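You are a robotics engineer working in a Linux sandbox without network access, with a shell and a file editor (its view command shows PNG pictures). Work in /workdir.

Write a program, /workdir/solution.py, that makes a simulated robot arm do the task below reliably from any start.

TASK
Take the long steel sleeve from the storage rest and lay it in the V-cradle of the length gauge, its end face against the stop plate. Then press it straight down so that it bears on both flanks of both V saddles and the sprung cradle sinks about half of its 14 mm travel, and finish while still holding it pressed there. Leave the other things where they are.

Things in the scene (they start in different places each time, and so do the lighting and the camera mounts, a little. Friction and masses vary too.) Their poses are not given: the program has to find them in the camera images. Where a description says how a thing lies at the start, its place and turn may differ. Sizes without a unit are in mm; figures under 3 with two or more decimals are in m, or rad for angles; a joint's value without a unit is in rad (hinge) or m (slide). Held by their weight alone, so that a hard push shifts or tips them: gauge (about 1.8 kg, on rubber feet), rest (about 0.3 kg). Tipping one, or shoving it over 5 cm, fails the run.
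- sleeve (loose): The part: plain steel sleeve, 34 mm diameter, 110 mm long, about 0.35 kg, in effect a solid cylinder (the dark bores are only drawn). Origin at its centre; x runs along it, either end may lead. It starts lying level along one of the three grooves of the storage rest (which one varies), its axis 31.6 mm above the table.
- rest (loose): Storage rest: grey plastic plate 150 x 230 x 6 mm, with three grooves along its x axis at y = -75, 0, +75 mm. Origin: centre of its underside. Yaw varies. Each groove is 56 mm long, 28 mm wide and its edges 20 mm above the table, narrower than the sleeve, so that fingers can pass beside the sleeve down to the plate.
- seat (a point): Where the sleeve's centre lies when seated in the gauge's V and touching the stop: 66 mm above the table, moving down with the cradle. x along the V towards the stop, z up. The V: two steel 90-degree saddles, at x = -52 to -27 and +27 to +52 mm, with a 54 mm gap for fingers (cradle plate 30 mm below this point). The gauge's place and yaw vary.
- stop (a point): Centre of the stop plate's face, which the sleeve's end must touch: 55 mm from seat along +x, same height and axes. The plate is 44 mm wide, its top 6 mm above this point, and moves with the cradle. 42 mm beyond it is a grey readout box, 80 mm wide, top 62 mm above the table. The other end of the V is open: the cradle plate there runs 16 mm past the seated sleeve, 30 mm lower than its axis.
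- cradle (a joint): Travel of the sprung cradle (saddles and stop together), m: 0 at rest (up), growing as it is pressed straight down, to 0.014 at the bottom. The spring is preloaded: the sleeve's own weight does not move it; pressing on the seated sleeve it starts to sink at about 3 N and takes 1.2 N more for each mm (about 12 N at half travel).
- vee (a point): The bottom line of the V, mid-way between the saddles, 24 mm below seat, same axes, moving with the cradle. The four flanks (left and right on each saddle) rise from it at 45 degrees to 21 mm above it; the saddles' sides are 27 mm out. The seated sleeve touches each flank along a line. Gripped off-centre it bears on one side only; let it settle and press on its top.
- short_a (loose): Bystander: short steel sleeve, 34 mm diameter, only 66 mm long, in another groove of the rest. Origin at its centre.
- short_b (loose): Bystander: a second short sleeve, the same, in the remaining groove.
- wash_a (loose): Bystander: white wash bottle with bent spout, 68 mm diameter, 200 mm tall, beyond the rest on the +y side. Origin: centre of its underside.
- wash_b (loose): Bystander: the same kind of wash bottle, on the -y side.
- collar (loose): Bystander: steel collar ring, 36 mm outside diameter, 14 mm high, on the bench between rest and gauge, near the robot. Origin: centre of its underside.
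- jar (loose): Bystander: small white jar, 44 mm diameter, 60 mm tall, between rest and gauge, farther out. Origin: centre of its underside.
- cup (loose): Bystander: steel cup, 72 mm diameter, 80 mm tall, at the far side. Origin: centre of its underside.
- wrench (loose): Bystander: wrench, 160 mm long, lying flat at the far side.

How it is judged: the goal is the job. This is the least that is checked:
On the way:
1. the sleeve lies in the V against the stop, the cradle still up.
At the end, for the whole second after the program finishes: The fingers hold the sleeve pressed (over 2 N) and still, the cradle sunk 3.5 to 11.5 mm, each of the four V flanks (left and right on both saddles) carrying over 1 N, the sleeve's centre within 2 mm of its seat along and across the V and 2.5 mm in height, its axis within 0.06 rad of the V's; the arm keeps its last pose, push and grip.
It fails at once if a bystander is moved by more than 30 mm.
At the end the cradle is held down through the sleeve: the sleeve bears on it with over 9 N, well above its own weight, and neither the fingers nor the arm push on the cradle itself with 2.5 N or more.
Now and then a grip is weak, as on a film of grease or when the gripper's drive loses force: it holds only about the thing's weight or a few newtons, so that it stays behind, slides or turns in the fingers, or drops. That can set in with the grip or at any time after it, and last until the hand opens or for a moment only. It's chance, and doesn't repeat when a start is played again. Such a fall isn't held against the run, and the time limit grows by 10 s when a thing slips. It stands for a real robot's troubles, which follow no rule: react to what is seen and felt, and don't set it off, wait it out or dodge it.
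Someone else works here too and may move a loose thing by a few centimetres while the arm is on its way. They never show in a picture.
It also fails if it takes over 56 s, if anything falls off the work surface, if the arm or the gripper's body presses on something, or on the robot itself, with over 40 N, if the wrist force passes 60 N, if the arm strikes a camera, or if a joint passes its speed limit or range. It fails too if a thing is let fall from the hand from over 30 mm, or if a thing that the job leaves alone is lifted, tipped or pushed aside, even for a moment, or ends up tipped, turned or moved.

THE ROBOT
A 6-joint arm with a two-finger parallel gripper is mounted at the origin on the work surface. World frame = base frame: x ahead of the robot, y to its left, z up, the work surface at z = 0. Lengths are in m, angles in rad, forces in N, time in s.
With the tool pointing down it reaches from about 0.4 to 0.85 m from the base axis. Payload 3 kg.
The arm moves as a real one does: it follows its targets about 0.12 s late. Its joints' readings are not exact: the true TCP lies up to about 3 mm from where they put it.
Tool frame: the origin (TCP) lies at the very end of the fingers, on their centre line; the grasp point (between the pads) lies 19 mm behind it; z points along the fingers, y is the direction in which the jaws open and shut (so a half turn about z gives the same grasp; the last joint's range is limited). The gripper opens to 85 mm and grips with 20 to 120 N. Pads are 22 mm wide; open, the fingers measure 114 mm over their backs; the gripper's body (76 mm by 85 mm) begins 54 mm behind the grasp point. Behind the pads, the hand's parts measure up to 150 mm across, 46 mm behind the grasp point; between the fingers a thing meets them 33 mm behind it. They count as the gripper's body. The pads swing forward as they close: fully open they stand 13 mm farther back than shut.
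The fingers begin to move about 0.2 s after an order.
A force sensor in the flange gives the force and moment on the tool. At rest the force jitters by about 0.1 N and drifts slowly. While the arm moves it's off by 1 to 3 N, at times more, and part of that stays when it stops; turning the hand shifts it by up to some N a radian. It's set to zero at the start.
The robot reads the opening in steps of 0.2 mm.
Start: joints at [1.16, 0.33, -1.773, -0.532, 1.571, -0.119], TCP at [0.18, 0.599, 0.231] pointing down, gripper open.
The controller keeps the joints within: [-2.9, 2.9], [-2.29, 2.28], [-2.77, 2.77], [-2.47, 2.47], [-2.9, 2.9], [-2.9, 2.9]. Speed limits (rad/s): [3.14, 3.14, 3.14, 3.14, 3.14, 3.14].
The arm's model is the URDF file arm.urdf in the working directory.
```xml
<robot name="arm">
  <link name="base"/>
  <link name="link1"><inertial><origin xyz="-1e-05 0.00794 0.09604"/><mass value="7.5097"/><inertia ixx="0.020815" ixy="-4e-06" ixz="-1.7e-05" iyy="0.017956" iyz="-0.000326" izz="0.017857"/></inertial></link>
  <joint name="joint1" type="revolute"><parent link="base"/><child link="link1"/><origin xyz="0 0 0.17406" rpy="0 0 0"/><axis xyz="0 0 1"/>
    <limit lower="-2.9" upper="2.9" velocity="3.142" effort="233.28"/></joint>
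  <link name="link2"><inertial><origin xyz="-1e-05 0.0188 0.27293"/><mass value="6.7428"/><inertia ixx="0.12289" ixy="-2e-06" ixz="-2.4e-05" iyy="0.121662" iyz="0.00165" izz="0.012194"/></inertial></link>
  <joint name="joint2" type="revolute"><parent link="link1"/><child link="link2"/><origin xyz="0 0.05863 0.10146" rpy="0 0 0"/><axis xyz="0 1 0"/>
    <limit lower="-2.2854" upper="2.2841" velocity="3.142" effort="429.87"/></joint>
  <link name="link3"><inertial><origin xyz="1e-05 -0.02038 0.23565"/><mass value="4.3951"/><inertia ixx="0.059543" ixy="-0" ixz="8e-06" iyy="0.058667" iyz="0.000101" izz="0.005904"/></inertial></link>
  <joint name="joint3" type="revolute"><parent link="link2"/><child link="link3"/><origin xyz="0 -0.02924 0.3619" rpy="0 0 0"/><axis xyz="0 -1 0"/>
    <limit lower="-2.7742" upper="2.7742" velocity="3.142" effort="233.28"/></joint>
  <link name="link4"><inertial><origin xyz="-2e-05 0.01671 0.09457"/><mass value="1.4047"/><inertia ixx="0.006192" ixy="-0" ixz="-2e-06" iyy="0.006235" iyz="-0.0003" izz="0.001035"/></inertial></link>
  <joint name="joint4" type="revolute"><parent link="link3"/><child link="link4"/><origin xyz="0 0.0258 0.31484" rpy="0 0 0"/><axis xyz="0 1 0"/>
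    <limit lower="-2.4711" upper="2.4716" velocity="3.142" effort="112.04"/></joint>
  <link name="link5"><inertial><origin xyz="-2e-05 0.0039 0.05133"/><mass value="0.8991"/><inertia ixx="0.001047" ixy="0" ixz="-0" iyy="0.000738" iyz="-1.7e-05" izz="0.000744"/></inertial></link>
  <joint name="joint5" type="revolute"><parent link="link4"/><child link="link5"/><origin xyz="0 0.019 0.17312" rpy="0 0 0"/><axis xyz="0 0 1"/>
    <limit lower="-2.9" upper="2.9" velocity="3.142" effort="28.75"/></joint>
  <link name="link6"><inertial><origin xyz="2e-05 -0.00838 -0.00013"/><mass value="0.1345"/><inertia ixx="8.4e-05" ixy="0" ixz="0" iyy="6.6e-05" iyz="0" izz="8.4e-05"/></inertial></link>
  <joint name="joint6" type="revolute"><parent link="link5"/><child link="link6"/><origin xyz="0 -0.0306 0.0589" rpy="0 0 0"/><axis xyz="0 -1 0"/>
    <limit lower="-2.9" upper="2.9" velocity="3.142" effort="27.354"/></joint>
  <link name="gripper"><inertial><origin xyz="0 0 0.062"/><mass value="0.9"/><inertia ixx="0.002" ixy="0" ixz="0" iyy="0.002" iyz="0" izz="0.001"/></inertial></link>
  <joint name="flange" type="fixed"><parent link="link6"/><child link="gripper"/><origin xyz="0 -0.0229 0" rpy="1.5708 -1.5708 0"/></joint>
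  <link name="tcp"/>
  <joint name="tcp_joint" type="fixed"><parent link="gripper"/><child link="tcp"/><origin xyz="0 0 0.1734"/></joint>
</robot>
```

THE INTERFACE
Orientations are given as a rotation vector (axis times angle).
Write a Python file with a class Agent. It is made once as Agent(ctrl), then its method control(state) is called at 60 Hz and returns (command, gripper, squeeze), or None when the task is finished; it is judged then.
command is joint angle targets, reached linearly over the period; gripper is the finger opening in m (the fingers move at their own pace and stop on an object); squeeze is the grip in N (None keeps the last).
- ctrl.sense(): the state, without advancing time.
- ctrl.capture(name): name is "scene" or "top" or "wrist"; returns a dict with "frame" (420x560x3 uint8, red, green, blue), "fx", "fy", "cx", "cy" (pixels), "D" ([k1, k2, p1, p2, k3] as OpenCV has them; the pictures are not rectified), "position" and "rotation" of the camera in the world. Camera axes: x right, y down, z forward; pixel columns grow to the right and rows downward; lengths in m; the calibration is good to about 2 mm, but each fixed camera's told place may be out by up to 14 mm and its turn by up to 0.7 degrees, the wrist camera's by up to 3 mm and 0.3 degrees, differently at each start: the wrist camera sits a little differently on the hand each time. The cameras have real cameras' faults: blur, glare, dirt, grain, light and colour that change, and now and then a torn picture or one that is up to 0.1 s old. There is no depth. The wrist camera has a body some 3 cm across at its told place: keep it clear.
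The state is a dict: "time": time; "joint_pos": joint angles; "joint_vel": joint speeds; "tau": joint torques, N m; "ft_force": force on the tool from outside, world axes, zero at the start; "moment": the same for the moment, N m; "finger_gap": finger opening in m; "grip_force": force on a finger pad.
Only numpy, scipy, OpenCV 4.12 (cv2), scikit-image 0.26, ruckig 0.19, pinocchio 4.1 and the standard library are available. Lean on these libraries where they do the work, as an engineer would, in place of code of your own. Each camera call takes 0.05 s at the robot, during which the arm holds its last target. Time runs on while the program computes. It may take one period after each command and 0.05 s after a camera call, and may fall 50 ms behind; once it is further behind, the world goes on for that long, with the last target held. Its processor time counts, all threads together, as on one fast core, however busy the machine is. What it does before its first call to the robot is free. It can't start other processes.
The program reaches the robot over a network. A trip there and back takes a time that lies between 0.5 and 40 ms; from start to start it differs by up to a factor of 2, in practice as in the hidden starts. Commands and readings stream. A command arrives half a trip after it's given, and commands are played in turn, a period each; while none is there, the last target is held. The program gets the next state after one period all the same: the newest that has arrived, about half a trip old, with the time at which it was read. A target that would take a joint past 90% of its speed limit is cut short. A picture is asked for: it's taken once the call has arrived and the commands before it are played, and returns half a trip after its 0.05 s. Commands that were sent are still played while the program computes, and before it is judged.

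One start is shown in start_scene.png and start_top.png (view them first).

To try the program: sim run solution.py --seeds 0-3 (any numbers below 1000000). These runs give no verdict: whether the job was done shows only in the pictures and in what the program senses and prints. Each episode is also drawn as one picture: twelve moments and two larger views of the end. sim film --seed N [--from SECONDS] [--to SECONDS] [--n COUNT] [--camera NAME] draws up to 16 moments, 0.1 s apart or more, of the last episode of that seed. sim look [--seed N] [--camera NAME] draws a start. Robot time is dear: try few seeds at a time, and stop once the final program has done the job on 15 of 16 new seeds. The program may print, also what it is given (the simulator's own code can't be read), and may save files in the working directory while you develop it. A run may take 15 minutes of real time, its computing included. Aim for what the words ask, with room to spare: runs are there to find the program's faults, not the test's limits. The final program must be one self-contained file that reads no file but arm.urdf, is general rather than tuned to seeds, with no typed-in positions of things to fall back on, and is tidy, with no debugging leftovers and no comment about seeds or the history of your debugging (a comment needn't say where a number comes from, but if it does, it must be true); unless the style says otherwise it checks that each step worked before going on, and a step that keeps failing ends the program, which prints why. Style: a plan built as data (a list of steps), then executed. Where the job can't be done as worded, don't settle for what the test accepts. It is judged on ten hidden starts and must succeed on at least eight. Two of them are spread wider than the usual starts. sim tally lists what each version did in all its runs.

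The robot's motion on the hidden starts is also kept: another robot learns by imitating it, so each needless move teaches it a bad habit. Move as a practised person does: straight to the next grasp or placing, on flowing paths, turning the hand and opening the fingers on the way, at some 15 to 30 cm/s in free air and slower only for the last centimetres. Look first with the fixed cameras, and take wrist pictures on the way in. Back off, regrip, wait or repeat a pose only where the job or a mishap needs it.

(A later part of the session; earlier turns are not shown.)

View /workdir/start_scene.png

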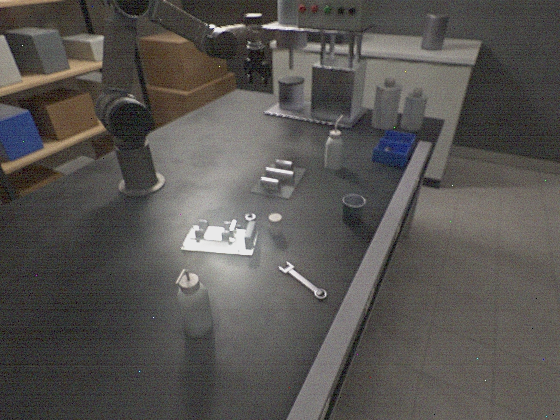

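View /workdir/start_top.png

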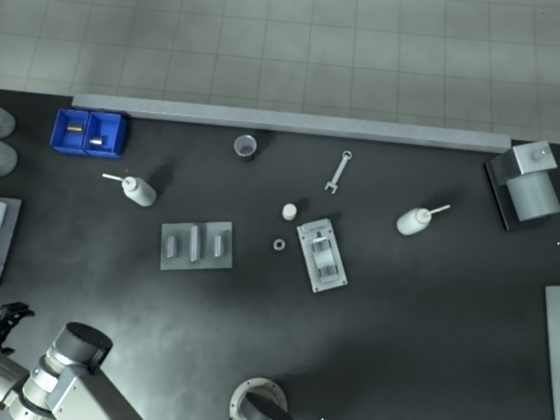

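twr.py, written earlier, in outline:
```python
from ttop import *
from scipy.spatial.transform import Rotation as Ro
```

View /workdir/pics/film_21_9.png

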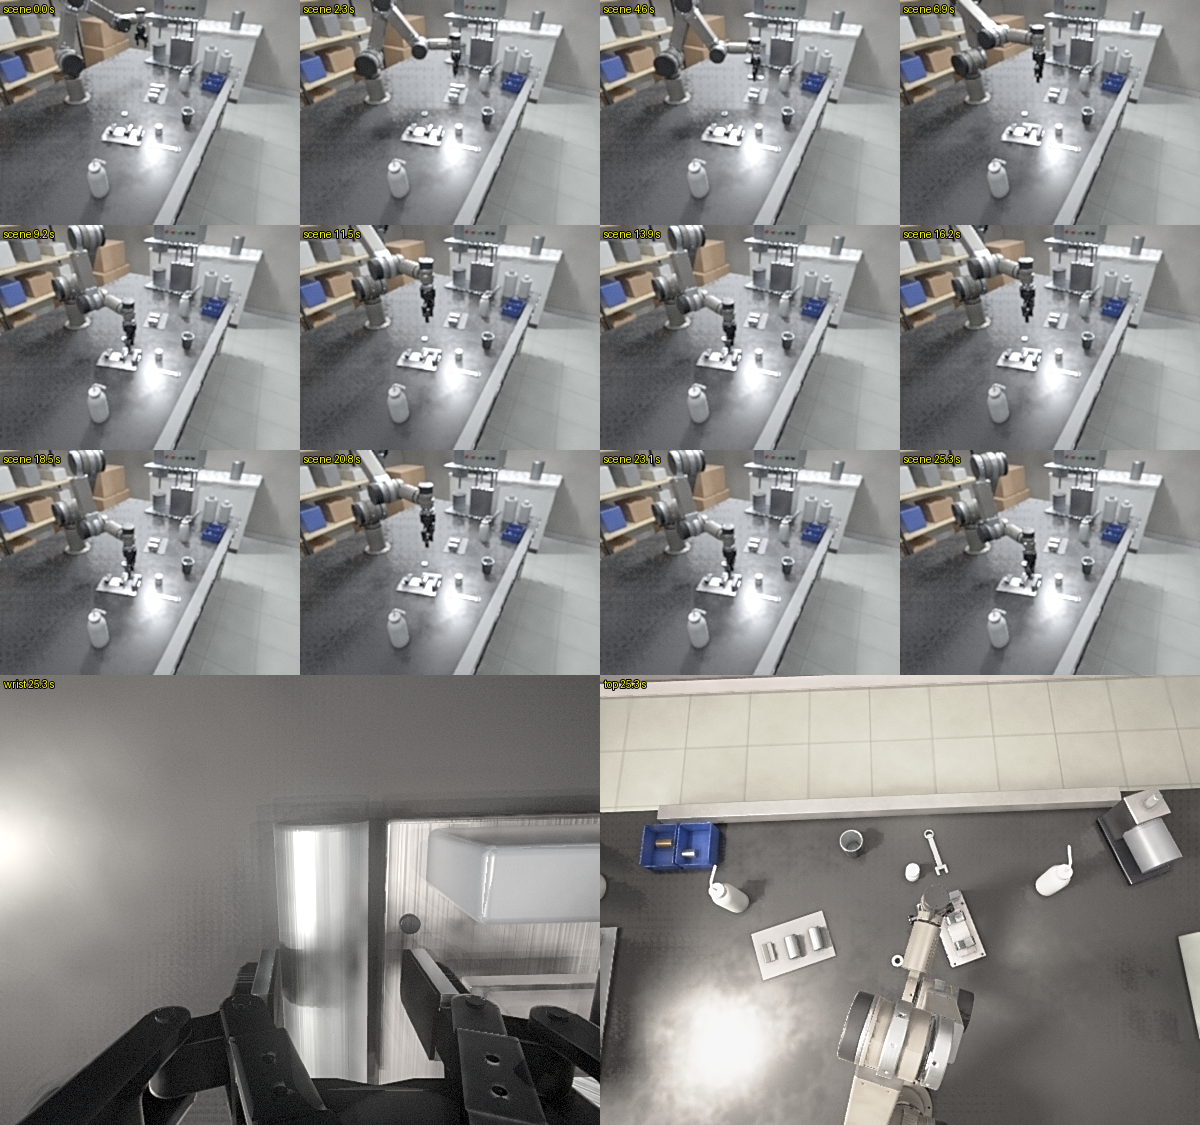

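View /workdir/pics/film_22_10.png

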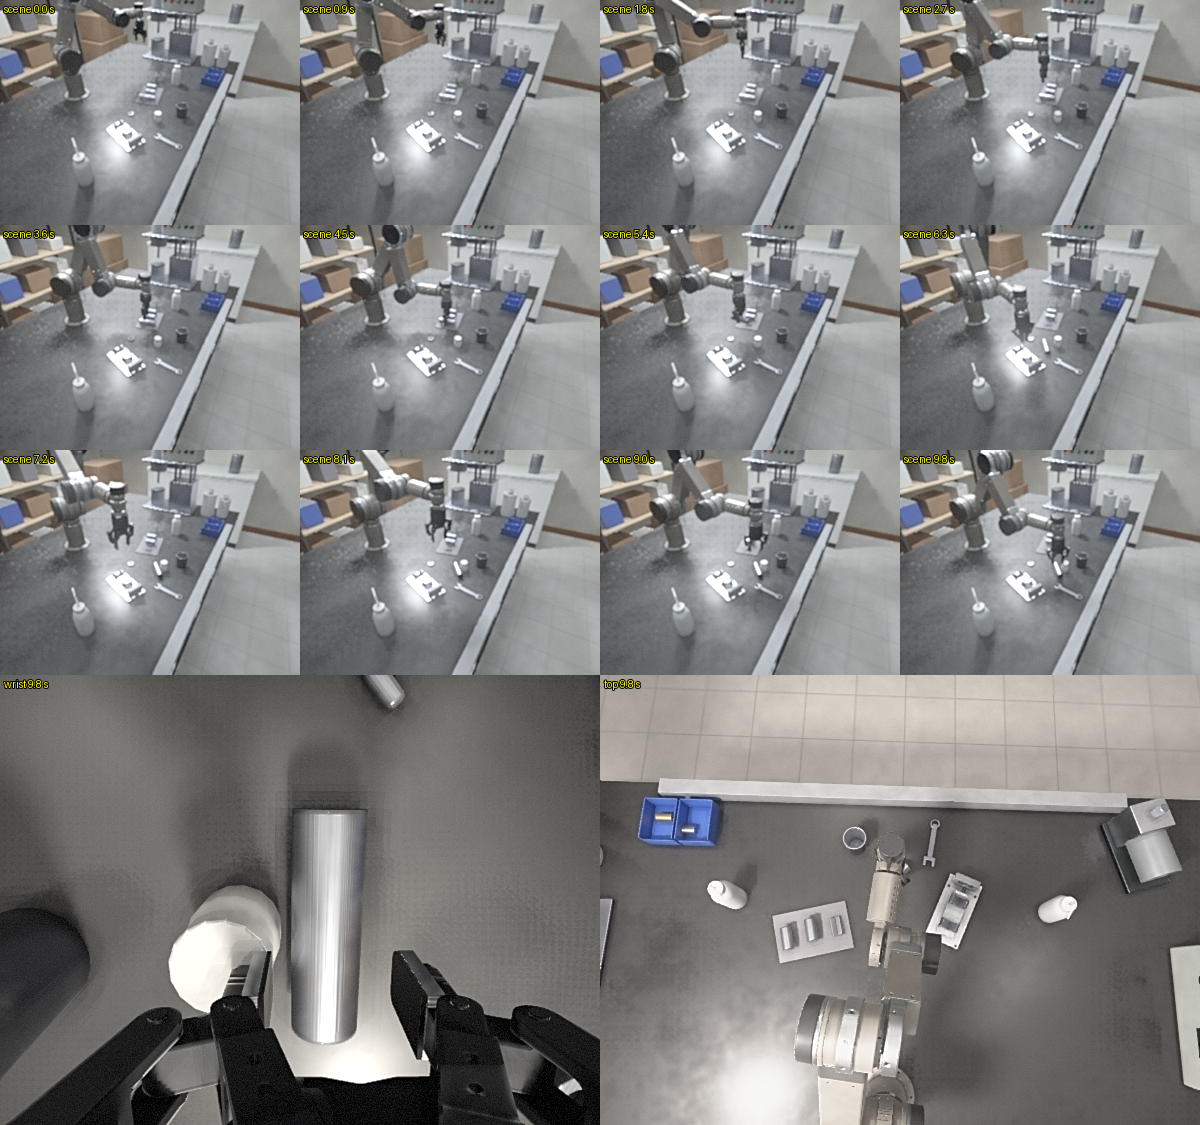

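```bash
cd /workdir; cp data/r_21368.pkl old/drop9.pkl; cat > tl.py <<'E'
from twr import *
import sys
O=[]
for f in sys.argv[1:]:
  S=pickle.load(open(f,'rb'))[0];g=find_anywhere(View(S[0]),GAUGE)[1]
  for c in [c for c in S if c['step']=='search'][:6]:
    v=View(c);im=base(v)
    if c['name']=='wrist':h=hand(c);hide_hand(v,h,c['state']['finger_gap'])
    else:h=np.array([.5,0,0,0])
    p,sh=find_near(v,GAUGE,g);g=p if sh>.75 else g
    t=time.time();sc,s=find_loose_sleeve(v,h,.26 if c['name']=='wrist' else .4,g);t=time.time()-t;s[2]=.017 if s[2]<.05 else s[2];E=np.vstack(sleeve_outline(s,v.eye));draw(im,v,E,s,(0,0,255));p,q=fit_edges(v,E,s);draw(im,v,E,p,(0,255,0));print(round(sh,2),round(sc,2),s,p,round(q,2),round(t,2));O.append(im)
while len(O)%3:O.append(O[0]*0)
cv2.imwrite('m.png',np.vstack([np.hstack(O[i:i+3]) for i in range(0,len(O),3)]))
E
python tl.py old/drop9.pkl
cat > tl2.py <<'E'
from twr import *
c0=pickle.load(open('data/s_25523.pkl','rb'))['top'];out=[]
for f in sorted(glob.glob('tops/*'))[:24]:
    v=View(dict(c0,frame=cv2.imread(f)[...,::-1].copy()));r=find_anywhere(v,REST)[1];g=find_anywhere(v,GAUGE)[1];s=find_in_grooves(v,r)[1]
    a,p=find_loose_sleeve(v,(r+g)/2,.4,g);v.hide(to_world(s,[(.06,.035,0),(-.06,.035,0),(.06,-.035,0),(-.06,-.035,0)]));b,q=find_loose_sleeve(v,(r+g)/2,.4,g);print('%.2f err %.0f  false %.2f'%(a,np.linalg.norm((p-s)[:2])*1e3,b),q)
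E
python tl2.py
```

View /workdir/m.png

```text
0.68 0.88 [ 0.521 -0.071  0.017  0.209] [ 0.519 -0.074  0.017  0.149] 0.73 0.1
0.91 1.0 [ 0.528 -0.101  0.017  0.209] [ 0.528 -0.105  0.016  0.25 ] 0.94 0.1
0.98 1.02 [ 0.528 -0.103  0.017  0.314] [ 0.529 -0.106  0.017  0.303] 1.0 0.1
0.88 0.99 [ 0.528 -0.104  0.017  0.209] [ 0.528 -0.106  0.016  0.263] 0.83 0.09
0.98 0.99 [ 0.527 -0.1    0.017  0.314] [ 0.528 -0.103  0.017  0.31 ] 1.0 0.09
0.86 1.02 [ 0.529 -0.105  0.017  0.209] [ 0.528 -0.106  0.016  0.246] 0.94 0.09
0.81 err 2  false 0.78 [ 0.551 -0.139  0.024  1.047]
0.88 err 6  false 0.78 [ 0.479 -0.191  0.024  1.571]
0.98 err 4  false 0.77 [ 0.482 -0.173  0.024  1.361]
0.78 err 488  false 0.78 [ 0.44  -0.139  0.024  1.885]
0.78 err 371  false 0.78 [ 0.647 -0.058  0.024  1.152]
0.77 err 2  false 0.77 [ 0.529 -0.081  0.024  1.466]
0.84 err 2  false 0.71 [ 0.472 -0.235  0.024  1.466]
0.76 err 5  false 0.75 [ 0.558 -0.24   0.024  1.78 ]
0.79 err 5  false 0.74 [ 0.446 -0.2    0.024  1.571]
0.86 err 4  false 0.78 [ 0.421 -0.084  0.024  1.466]
0.82 err 4  false 0.74 [ 0.58  -0.178  0.024  1.466]
0.66 err 447  false 0.66 [ 0.508 -0.274  0.024  1.78 ]
0.69 err 490  false 0.69 [ 0.522 -0.203  0.024  0.942]
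0.75 err 522  false 0.75 [ 0.405 -0.174  0.024  1.571]
0.94 err 3  false 0.65 [ 0.741 -0.18   0.024  3.037]
0.63 err 327  false 0.63 [ 0.56  -0.19   0.024  1.885]
0.75 err 2  false 0.71 [ 0.44  -0.267  0.024  2.094]
0.85 err 5  false 0.76 [ 0.593 -0.257  0.024  1.466]
0.78 err 21  false 0.74 [ 0.509 -0.056  0.024  1.257]
0.78 err 302  false 0.78 [ 0.498 -0.095  0.024  1.047]
0.84 err 3  false 0.74 [ 0.555 -0.299  0.024  1.78 ]
0.70 err 489  false 0.70 [ 0.448 -0.158  0.024  1.676]
0.76 err 0  false 0.71 [ 0.563 -0.238  0.024  1.257]
0.78 err 3  false 0.64 [ 0.461 -0.204  0.024  1.257]
```

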